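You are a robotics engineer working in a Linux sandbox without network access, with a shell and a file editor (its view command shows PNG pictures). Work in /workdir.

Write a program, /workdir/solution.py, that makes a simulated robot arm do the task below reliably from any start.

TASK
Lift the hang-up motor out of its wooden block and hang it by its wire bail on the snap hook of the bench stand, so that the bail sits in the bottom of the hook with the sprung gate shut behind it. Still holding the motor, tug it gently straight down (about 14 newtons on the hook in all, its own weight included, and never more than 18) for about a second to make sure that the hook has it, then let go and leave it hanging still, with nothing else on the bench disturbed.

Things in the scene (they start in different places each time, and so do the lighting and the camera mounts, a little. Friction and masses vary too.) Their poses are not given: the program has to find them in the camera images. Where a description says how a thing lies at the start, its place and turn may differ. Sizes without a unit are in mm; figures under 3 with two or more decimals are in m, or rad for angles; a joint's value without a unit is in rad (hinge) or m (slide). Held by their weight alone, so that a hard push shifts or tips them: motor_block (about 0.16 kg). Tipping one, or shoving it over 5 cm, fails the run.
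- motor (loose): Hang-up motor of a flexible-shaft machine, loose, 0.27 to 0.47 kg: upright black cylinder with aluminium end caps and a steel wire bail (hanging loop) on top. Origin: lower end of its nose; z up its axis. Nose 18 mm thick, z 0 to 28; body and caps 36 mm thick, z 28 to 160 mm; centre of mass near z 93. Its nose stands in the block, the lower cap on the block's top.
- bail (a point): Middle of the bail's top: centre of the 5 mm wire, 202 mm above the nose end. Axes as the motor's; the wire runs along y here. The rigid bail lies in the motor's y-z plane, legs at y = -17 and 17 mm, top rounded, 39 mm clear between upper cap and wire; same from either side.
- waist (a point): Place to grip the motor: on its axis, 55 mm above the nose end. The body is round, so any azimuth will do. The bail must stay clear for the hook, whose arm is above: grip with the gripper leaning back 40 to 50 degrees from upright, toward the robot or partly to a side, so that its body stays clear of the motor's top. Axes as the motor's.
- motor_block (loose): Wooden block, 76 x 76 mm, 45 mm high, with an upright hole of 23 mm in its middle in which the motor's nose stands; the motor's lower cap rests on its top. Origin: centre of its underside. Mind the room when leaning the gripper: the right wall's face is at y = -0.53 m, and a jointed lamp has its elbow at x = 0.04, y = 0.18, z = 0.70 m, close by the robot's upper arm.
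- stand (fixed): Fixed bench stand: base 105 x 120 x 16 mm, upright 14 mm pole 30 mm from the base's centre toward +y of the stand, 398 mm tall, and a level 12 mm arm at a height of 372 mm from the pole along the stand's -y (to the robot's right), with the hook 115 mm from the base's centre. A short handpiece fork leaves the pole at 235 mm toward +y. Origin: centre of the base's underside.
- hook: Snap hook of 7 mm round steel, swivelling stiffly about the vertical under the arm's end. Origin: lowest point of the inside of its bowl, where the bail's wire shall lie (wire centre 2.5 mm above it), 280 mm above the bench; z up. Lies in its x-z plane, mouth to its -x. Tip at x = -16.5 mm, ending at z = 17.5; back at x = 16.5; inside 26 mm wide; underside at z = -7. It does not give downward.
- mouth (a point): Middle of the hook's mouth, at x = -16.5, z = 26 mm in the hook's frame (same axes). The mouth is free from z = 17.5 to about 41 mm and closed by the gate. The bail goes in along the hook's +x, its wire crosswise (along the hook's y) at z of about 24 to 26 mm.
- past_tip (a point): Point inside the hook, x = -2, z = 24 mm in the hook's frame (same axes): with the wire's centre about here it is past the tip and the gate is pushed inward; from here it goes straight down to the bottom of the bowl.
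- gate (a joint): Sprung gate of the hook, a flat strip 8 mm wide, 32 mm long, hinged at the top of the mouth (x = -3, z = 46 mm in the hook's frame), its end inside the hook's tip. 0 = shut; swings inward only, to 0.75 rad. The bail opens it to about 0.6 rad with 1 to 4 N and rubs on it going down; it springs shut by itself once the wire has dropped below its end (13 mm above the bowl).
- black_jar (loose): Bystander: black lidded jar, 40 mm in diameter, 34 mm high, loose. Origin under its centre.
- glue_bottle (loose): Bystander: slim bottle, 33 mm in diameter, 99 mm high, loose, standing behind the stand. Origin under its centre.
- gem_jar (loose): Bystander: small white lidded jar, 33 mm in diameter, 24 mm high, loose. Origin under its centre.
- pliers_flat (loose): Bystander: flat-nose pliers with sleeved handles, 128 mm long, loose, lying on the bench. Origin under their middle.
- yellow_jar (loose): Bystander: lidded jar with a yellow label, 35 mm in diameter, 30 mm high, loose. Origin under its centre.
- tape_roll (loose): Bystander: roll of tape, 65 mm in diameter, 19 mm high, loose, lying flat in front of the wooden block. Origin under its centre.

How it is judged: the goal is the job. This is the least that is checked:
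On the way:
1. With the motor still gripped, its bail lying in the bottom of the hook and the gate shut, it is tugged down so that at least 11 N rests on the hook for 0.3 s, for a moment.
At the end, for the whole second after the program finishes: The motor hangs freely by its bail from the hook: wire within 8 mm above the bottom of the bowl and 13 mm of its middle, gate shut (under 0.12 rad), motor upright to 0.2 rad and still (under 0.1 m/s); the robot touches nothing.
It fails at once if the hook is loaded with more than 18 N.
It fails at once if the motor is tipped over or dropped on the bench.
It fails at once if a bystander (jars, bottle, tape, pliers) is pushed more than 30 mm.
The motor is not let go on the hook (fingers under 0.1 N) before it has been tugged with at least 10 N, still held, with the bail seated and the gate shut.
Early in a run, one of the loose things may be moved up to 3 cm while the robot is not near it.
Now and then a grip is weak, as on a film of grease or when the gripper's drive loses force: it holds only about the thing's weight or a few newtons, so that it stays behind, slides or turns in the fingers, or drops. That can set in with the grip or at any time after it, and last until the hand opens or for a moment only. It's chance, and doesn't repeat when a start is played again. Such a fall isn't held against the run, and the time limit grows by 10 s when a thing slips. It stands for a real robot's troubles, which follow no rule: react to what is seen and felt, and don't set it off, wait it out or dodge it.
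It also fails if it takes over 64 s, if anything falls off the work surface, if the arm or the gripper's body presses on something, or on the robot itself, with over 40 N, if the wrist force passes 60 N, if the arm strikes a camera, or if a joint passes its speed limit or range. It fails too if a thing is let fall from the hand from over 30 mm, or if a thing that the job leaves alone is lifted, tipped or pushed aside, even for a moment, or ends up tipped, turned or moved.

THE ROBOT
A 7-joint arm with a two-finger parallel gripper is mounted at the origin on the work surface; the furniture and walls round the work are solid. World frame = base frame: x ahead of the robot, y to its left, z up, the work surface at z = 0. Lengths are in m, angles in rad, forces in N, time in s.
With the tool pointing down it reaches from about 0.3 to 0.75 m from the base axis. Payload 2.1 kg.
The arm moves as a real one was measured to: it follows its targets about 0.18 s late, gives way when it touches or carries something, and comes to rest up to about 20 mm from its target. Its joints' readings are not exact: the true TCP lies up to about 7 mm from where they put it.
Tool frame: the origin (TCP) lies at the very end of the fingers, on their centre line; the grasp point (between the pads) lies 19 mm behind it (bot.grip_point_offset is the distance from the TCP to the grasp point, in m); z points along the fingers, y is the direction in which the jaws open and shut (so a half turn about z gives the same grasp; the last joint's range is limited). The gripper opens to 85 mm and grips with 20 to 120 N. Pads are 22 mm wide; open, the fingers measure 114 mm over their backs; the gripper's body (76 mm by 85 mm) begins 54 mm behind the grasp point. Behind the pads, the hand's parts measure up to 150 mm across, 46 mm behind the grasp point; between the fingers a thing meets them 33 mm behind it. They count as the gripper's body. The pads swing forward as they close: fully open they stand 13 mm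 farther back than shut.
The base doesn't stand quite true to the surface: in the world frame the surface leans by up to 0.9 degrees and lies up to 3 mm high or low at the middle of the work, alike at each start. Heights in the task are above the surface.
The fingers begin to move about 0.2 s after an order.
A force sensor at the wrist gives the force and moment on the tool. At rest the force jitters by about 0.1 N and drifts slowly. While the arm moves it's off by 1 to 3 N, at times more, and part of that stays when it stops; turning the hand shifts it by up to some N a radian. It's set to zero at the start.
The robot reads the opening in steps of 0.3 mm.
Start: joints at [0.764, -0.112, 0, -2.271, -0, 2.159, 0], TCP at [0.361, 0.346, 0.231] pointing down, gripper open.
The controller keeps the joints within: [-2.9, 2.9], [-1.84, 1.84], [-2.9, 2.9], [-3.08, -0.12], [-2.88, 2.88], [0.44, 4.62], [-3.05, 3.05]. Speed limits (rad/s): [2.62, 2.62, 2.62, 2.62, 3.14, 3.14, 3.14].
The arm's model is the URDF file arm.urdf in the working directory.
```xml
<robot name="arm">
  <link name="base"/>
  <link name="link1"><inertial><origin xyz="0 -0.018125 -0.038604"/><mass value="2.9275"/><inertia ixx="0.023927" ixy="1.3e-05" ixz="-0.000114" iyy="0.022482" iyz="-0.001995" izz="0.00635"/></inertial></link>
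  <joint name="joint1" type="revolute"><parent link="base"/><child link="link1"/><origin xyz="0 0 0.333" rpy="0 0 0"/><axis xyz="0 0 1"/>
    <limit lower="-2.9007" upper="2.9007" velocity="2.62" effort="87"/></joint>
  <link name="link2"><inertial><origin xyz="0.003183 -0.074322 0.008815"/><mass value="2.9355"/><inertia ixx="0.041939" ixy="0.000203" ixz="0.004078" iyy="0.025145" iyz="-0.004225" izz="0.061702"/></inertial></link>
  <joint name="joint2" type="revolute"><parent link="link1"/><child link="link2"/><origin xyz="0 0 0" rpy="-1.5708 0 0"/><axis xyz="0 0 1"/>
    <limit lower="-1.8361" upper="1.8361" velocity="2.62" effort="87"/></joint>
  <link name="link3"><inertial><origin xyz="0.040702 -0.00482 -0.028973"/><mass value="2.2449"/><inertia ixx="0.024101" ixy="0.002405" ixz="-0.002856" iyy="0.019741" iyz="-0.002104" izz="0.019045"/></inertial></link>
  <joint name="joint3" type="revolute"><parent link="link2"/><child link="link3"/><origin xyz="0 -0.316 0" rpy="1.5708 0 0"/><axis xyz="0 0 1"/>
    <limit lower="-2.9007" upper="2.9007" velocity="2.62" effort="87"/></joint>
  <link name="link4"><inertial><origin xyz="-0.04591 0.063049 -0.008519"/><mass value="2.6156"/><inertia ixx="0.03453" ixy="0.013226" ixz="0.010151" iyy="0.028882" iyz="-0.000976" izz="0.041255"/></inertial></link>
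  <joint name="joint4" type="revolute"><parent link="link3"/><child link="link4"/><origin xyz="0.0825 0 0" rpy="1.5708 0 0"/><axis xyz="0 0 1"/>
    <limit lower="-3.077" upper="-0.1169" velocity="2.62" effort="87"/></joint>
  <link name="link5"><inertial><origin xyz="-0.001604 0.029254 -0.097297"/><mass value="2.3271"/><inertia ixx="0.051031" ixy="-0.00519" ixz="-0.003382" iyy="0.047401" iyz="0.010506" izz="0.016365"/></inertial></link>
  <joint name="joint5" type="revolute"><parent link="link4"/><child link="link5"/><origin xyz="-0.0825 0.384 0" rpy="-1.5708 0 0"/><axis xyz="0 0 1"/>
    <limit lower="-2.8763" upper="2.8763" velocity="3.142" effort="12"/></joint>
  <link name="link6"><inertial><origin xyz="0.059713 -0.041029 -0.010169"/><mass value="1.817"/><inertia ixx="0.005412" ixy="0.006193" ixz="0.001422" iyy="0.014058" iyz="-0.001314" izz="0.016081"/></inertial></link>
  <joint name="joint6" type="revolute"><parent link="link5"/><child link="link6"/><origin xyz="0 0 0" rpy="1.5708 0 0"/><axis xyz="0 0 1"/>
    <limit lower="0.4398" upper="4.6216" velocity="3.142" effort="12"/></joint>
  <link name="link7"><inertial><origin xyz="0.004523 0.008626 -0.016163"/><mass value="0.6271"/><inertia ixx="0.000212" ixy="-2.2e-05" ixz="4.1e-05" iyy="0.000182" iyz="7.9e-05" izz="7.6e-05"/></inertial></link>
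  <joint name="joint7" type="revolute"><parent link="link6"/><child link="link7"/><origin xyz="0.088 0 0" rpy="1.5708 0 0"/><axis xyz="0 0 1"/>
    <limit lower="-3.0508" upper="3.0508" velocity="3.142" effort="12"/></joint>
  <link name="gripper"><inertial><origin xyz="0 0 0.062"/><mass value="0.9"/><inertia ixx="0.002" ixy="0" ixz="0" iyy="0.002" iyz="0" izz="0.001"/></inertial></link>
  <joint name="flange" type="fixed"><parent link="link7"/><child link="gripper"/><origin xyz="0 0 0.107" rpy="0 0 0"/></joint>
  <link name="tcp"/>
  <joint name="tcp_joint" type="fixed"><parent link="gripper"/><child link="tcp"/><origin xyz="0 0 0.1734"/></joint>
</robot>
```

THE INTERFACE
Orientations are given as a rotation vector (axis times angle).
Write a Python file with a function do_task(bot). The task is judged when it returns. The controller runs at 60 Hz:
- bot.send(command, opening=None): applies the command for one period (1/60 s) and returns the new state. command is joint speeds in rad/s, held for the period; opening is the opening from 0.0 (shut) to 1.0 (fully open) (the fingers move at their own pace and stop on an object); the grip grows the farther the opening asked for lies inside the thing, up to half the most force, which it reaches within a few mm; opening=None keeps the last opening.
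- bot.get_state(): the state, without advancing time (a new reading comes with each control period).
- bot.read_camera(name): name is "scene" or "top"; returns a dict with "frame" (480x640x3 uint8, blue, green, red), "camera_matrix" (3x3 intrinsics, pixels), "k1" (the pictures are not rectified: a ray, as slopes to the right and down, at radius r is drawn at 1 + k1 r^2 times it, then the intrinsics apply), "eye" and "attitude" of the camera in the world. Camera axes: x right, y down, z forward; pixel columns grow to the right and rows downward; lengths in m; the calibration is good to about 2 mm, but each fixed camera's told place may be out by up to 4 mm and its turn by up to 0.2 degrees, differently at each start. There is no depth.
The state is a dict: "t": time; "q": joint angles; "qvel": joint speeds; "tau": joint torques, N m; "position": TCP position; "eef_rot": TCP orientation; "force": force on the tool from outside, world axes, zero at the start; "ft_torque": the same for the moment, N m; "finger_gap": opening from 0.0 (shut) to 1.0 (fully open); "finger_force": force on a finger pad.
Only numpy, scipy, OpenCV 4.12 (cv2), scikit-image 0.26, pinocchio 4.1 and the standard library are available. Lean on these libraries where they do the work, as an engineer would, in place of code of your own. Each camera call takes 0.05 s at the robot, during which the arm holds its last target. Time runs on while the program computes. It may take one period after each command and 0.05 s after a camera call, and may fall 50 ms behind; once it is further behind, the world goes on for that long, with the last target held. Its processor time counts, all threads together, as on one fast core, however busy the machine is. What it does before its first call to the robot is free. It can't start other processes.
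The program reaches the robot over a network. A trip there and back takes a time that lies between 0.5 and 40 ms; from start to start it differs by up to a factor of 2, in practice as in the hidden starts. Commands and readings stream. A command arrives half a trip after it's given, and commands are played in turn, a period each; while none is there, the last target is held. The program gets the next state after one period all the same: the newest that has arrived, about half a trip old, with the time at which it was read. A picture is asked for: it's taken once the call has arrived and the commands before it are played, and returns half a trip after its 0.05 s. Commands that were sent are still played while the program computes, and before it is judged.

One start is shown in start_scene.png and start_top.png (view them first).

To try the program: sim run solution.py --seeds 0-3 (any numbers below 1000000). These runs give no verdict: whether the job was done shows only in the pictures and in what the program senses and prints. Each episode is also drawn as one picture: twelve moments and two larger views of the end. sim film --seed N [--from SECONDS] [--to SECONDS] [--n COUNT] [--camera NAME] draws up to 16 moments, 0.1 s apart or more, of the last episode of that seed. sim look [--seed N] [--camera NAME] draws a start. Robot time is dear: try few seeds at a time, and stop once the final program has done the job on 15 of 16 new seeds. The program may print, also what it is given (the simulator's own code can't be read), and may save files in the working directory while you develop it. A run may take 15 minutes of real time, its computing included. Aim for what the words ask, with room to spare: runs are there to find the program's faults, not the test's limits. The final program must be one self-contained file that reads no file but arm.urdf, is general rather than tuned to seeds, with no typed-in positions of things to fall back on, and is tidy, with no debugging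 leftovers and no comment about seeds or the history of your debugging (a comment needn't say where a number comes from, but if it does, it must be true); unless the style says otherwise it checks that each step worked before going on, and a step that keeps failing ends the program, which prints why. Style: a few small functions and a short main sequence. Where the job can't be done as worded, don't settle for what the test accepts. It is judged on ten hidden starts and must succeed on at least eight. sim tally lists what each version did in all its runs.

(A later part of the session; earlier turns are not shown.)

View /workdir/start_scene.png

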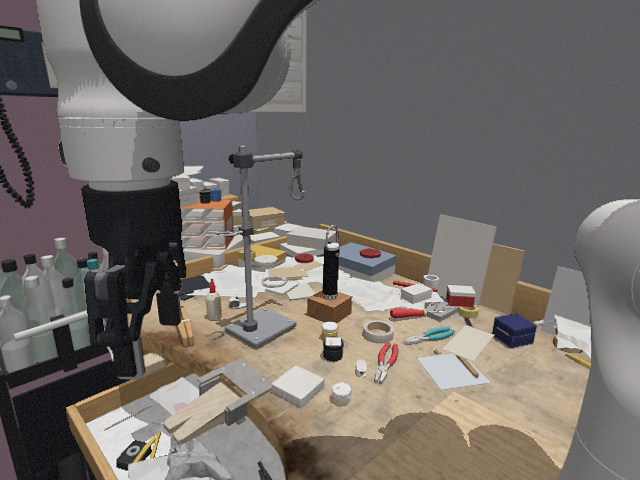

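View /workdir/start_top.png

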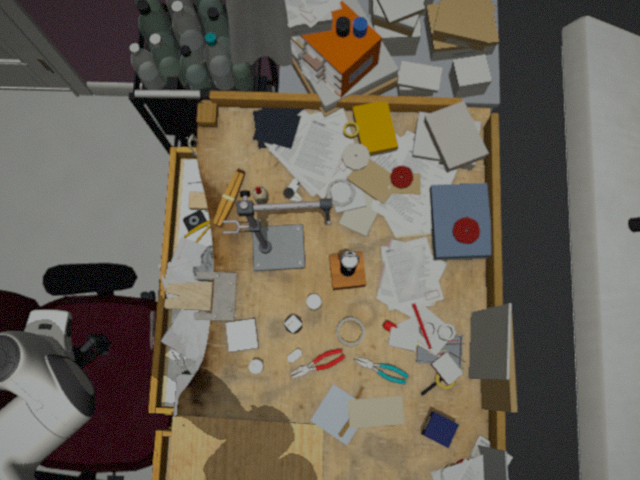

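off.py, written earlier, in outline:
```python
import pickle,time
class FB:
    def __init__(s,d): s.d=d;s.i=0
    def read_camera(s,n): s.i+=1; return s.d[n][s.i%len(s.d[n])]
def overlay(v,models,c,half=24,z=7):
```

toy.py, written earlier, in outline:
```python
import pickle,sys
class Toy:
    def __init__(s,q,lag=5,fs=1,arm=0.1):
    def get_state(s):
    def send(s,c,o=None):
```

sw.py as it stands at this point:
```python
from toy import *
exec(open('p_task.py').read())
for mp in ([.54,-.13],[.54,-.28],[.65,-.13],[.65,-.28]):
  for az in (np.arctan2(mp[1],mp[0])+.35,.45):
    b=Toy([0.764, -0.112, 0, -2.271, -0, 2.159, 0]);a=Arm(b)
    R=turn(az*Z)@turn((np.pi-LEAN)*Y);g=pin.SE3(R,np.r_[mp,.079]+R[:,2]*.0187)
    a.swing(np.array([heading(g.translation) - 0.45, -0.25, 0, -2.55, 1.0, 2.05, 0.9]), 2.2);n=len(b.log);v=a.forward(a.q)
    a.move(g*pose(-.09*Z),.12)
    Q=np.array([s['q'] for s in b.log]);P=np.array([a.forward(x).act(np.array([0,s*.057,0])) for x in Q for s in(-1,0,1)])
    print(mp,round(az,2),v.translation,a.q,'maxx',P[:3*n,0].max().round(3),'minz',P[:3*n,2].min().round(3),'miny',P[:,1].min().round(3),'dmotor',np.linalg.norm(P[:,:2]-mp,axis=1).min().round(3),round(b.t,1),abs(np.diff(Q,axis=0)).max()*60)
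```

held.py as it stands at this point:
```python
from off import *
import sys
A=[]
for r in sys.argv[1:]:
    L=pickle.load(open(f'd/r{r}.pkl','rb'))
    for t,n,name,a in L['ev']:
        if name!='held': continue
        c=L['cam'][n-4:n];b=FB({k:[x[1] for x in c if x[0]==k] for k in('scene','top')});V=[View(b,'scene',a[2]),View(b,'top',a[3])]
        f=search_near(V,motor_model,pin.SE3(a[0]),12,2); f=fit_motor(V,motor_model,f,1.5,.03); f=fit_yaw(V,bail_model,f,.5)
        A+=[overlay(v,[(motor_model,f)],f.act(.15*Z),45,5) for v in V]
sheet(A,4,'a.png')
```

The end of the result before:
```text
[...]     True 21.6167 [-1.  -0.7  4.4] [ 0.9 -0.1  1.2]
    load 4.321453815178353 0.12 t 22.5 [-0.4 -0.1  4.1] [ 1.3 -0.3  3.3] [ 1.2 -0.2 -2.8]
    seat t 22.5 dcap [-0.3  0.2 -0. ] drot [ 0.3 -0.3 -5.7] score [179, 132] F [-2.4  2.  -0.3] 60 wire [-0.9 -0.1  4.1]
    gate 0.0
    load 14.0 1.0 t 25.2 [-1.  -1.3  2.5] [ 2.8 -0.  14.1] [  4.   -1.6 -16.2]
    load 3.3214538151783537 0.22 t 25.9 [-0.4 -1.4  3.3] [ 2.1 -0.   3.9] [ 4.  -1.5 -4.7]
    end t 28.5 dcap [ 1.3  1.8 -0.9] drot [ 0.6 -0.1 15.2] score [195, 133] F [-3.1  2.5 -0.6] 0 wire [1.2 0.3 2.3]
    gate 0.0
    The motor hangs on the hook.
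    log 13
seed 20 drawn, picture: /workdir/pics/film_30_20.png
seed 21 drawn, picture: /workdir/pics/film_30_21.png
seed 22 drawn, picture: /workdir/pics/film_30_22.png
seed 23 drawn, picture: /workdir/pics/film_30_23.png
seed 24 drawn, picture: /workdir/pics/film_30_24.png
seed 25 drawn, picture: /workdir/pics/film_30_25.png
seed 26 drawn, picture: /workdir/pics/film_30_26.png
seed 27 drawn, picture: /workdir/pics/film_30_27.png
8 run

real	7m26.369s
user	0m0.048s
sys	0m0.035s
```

```bash
cd /workdir; cat > chk.py <<'E'
from off import *
A=[]
for r in range(6,14):
    L=pickle.load(open(f'd/r{r}.pkl','rb'));S=L['s'];g=lambda k:np.array([s[0][k] for s in S]);t=g('t')
    ev={e[3][5]:e for e in L['ev'][::-1]}
    ty=np.array([turn(a)[:,1]@b for a,b in zip(g('eef_rot'),g('ft_torque'))]);k=(t>ev['lift'][0])&(t<ev['pres'][0]+2)
    sm=np.convolve(ty,np.ones(4)/4,'same');F=g('force')
    k0=(t>ev['grip'][0]-1.0)&(t<ev['grip'][0]-.5);tz=g('ft_torque')[:,2]
    out=[]
    for tag in ('past','seat','end'):
        _,n,_,a=ev[tag];c=L['cam'][n-4:n];b=FB({k:[x[1] for x in c if x[0]==k] for k in('scene','top')});V=[View(b,'scene',a[2]),View(b,'top',a[3])]
        h=pin.SE3(a[1]);out.append(np.array([match(V[:1],lambda e:gate_model(e,x),h) for x in np.arange(0,.8,.1)]).round().astype(int))
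        if tag!='end' and r in(6,8,9,10): A+=[overlay(v,[(motor_model,pin.SE3(a[4]))],h.act(-.02*Z),36,6) for v in V]
    print(r,'ty',sm[k][0].round(2),(sm[k]-sm[k][0]).min().round(2),(sm[k]-sm[k][0]).max().round(2),'empty',ty[k0].mean().round(2),'dF',np.linalg.norm(F[k]-F[k][0],axis=1).max().round(1),'tz sd',tz[k0].std().round(3),*out)
sheet(A,8,'a.png')
E
python chk.py
cat > sw.py <<'E'
from toy import *
exec(open('p_task.py').read())
for mp,hp,my,hy in (([.54,-.2],[.61,-.1],35,-20),([.64,-.28],[.72,-.06],35,-20),([.54,-.28],[.61,-.2],35,-20),([.64,-.13],[.72,-.06],-62,30),([.54,-.13],[.61,-.06],-62,30),([.6,-.28],[.72,-.2],-62,30),([.54,-.28],[.6,-.06],0,0)):
  for cap in (.45,.75):
    b=Toy([0.764, -0.112, 0, -2.271, -0, 2.159, 0]);a=Arm(b);tw=np.radians(hy-my);az=max(heading(mp)+.35,min(.45-tw,cap))
    R=turn(az*Z)@turn((np.pi-LEAN)*Y);g=pin.SE3(R,np.r_[mp,.079]+R[:,2]*.0187)
    a.swing(np.array([heading(g.translation) - 0.45, -0.25, 0, -2.55, 1.0, 2.05, 0.9]), 2.2)
    a.move(g*pose(-.14*Z),.12);a.forward(a.q);w=[a.data.oMi[k].translation.copy() for k in(6,7)];a.move(g,.1);hold=g.actInv(pose(np.r_[mp,.017],np.radians(my)*Z));h=pose(np.r_[hp,.28],np.radians(hy)*Z)
    for x,z in((-55,25),(-2,25),(0,2),):G=h*pose(np.array([x,0,z-202])*MM)*hold.inverse();a.move(G,.1)
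    e=a.forward(a.q).actInv(G);print(mp,hp,my,hy,round(np.degrees(az)),round(np.degrees(az+tw)),a.q,'err',round(np.linalg.norm(e.translation)*1e3,1),'elbow',a.data.oMi[4].translation,'wrist',a.data.oMi[6].translation,'pre',*w)
    if tw>=0: break
E
python sw.py
```

View /workdir/a.png

View /workdir/pics/film_30_22.png

```text
6 ty 1.53 -0.09 0.06 empty 0.98 dF 2.2 tz sd 0.006 [-5 -1  9 16 16 10 12 18] [21 19 11 10  5 -2  0  4] [22 20 12 10  5 -2  0  4]
7 ty 1.72 -0.03 0.05 empty 0.92 dF 1.8 tz sd 0.009 [-2  8 24 32 32 22  1 -7] [ 39  41  35  26   8  -3 -20 -26] [ 39  41  36  26   8  -3 -20 -26]
8 ty 1.52 -0.02 0.09 empty 0.94 dF 1.9 tz sd 0.006 [ 1  4  8  4 12 17 17  1] [28 25 14 -4 -9 -7 -5 -7] [ 29  25  15  -3 -10  -7  -5  -8]
9 ty 1.46 -0.08 0.05 empty 0.88 dF 2.0 tz sd 0.008 [-2  4  9 13 22 20 11  4] [ 25  23  17  12   4  -2 -10 -11] [ 28  24  16  11   0  -6 -12 -14]
10 ty 1.62 -0.06 0.06 empty 0.95 dF 2.3 tz sd 0.006 [-2  2 14 15 19 14 12 -2] [32 30 18  2 -2 -5 -7 -7] [32 31 19  3 -2 -7 -7 -7]
11 ty 1.8 -0.01 0.08 empty 0.96 dF 1.5 tz sd 0.008 [-2  2  5 15 17 14 14 13] [ 33  31  19   3  -3  -5  -8 -10] [34 31 19  3 -2 -5 -6 -9]
12 ty 1.84 -0.08 0.04 empty 0.96 dF 1.7 tz sd 0.009 [-1  0  3  4 12 14 17 12] [27 27 17  7 -2 -1 -3 -9] [27 27 18  8 -2 -2 -3 -9]
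13 ty 1.65 -0.05 0.03 empty 1.01 dF 2.3 tz sd 0.008 [-13 -10   6  22  24  21  14   5] [ 34  29  17   1  -6  -8  -9 -12] [ 34  29  17   2  -6  -8  -8 -12]
[0.54, -0.2] [0.61, -0.1] 35 -20 26 -29 [ 1.    0.68 -1.02 -2.07  2.74  3.16  1.2 ] err 0.0 elbow [0.18 0.16 0.55] wrist [0.5  0.06 0.34] pre [ 0.28 -0.25  0.39] [ 0.27 -0.33  0.35]
[0.54, -0.2] [0.61, -0.1] 35 -20 43 -12 [ 0.76  0.42 -0.84 -2.18  2.67  2.97  0.81] err 0.0 elbow [0.17 0.08 0.6 ] wrist [ 0.47 -0.01  0.36] pre [ 0.3  -0.33  0.39] [ 0.32 -0.4   0.35]
[0.64, -0.28] [0.72, -0.06] 35 -20 26 -29 [ 0.63  0.82 -0.65 -1.55  2.72  3.42  1.19] err 0.0 elbow [0.25 0.12 0.5 ] wrist [0.61 0.1  0.34] pre [ 0.37 -0.33  0.38] [ 0.37 -0.41  0.35]
[0.64, -0.28] [0.72, -0.06] 35 -20 43 -12 [ 0.39  0.61 -0.42 -1.72  2.69  3.2   0.79] err 0.0 elbow [0.24 0.06 0.55] wrist [0.58 0.03 0.36] pre [ 0.39 -0.41  0.38] [ 0.42 -0.48  0.35]
[0.54, -0.28] [0.61, -0.2] 35 -20 26 -29 [ 0.65  0.56 -0.87 -2.05  2.74  3.08  0.96] err 0.0 elbow [0.21 0.08 0.57] wrist [ 0.51 -0.06  0.35] pre [ 0.27 -0.33  0.39] [ 0.27 -0.41  0.35]
[0.54, -0.28] [0.61, -0.2] 35 -20 43 -12 [-0.37  0.33  0.09 -2.07  2.74  3.04  0.33] err 0.0 elbow [ 0.17 -0.06  0.61] wrist [ 0.48 -0.14  0.38] pre [ 0.3  -0.41  0.39] [ 0.32 -0.48  0.35]
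[0.64, -0.13] [0.72, -0.06] -62 30 9 101 [-0.36  1.18  0.08 -0.66  0.65  1.41  1.03] err 0.0 elbow [ 0.3  -0.11  0.38] wrist [ 0.68 -0.24  0.35] pre [ 0.37 -0.1   0.39] [ 0.34 -0.17  0.35]
[0.54, -0.13] [0.61, -0.06] -62 30 7 99 [-0.44  0.66  0.1  -1.58  0.66  1.71  0.79] err 0.0 elbow [ 0.24 -0.1   0.53] wrist [ 0.57 -0.22  0.36] pre [ 0.28 -0.1   0.39] [ 0.24 -0.16  0.35]
[0.6, -0.28] [0.72, -0.2] -62 30 -5 87 [-0.68  1.41  0.77 -0.38  0.01  1.39  1.24] err 10.7 elbow [ 0.29 -0.16  0.32] wrist [ 0.62 -0.37  0.34] pre [ 0.35 -0.19  0.39] [ 0.3  -0.25  0.35]
[0.54, -0.28] [0.6, -0.06] 0 0 26 26 [-0.38  0.22  0.23 -2.31  1.81  2.73  0.84] err 0.0 elbow [ 0.14 -0.04  0.62] wrist [ 0.43 -0.07  0.36] pre [ 0.27 -0.33  0.39] [ 0.27 -0.41  0.35]
```

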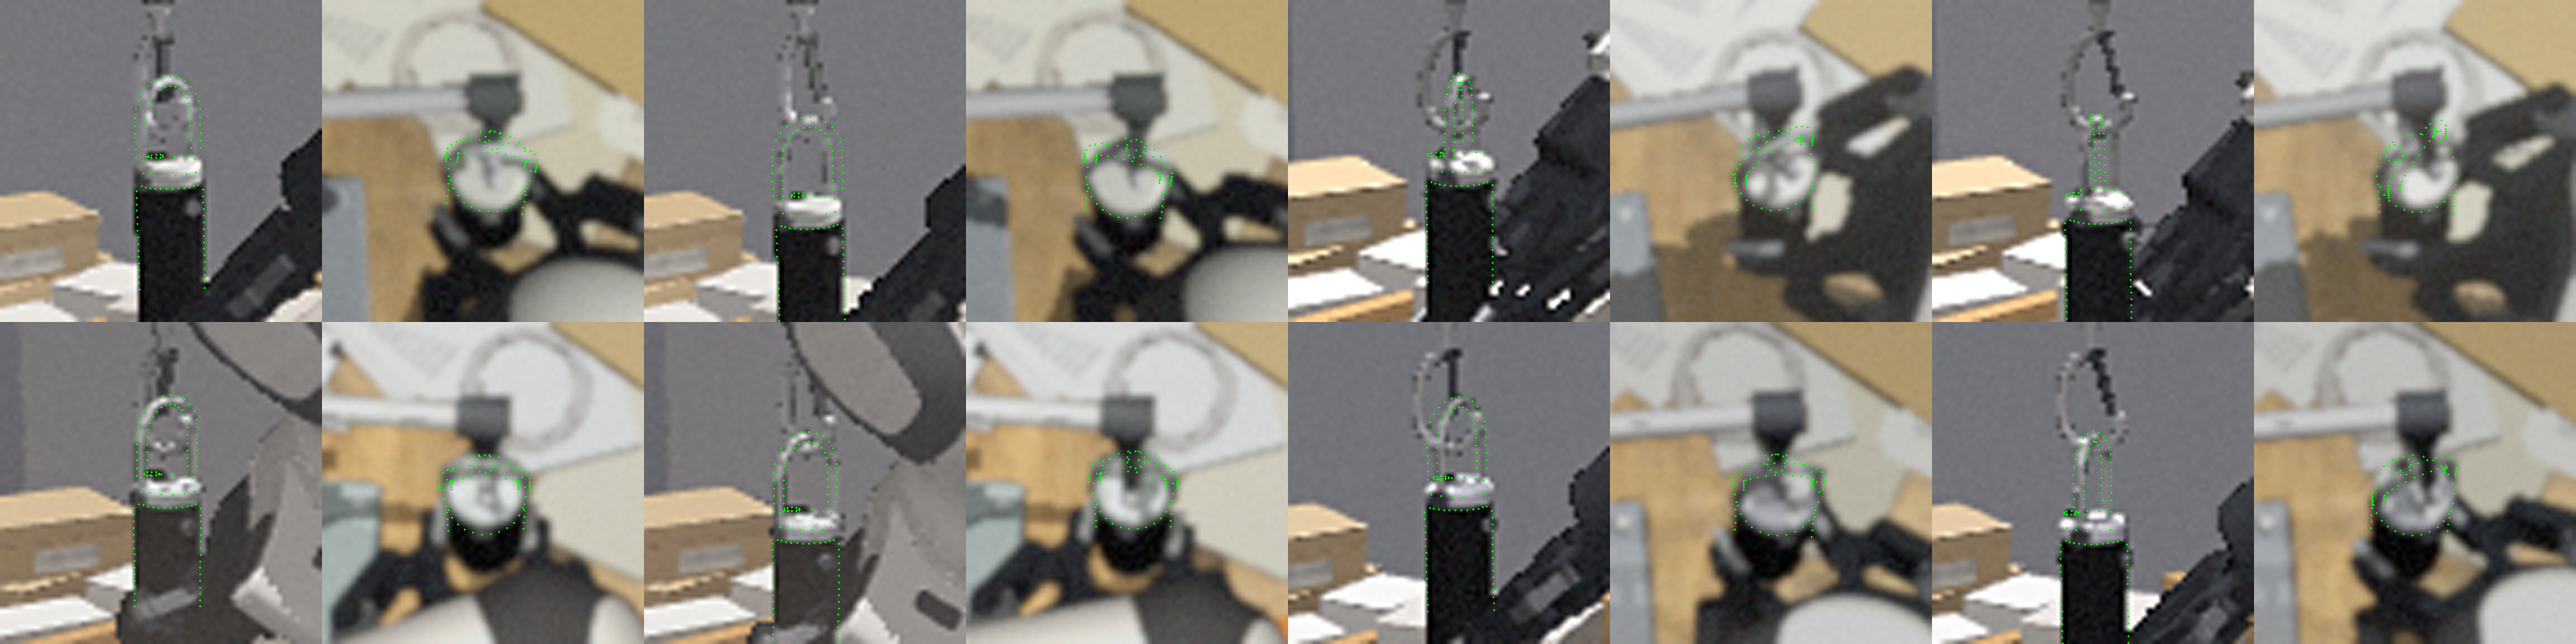

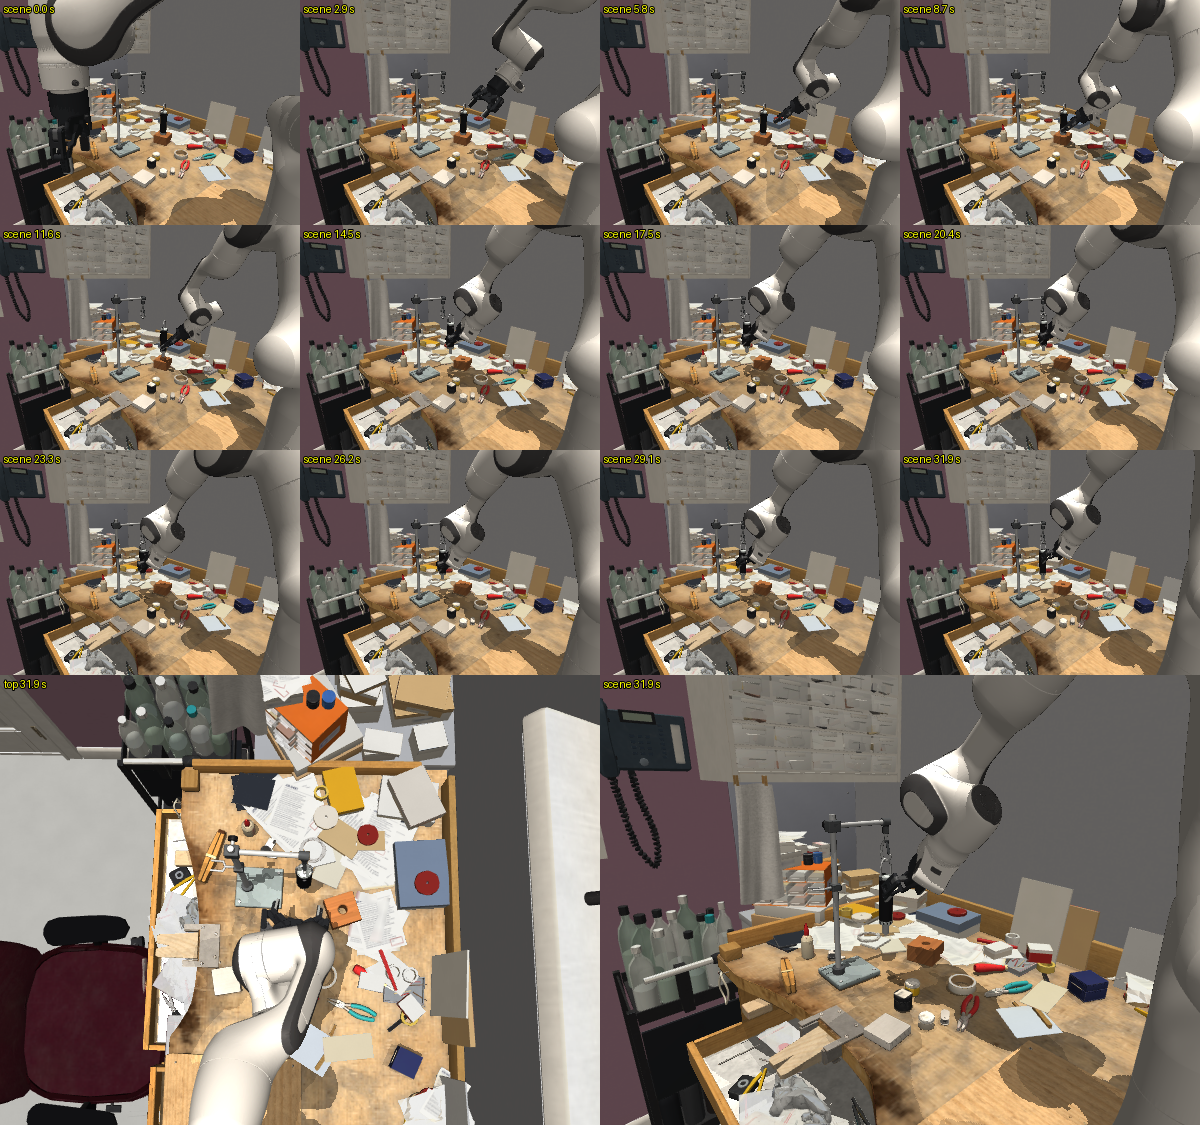

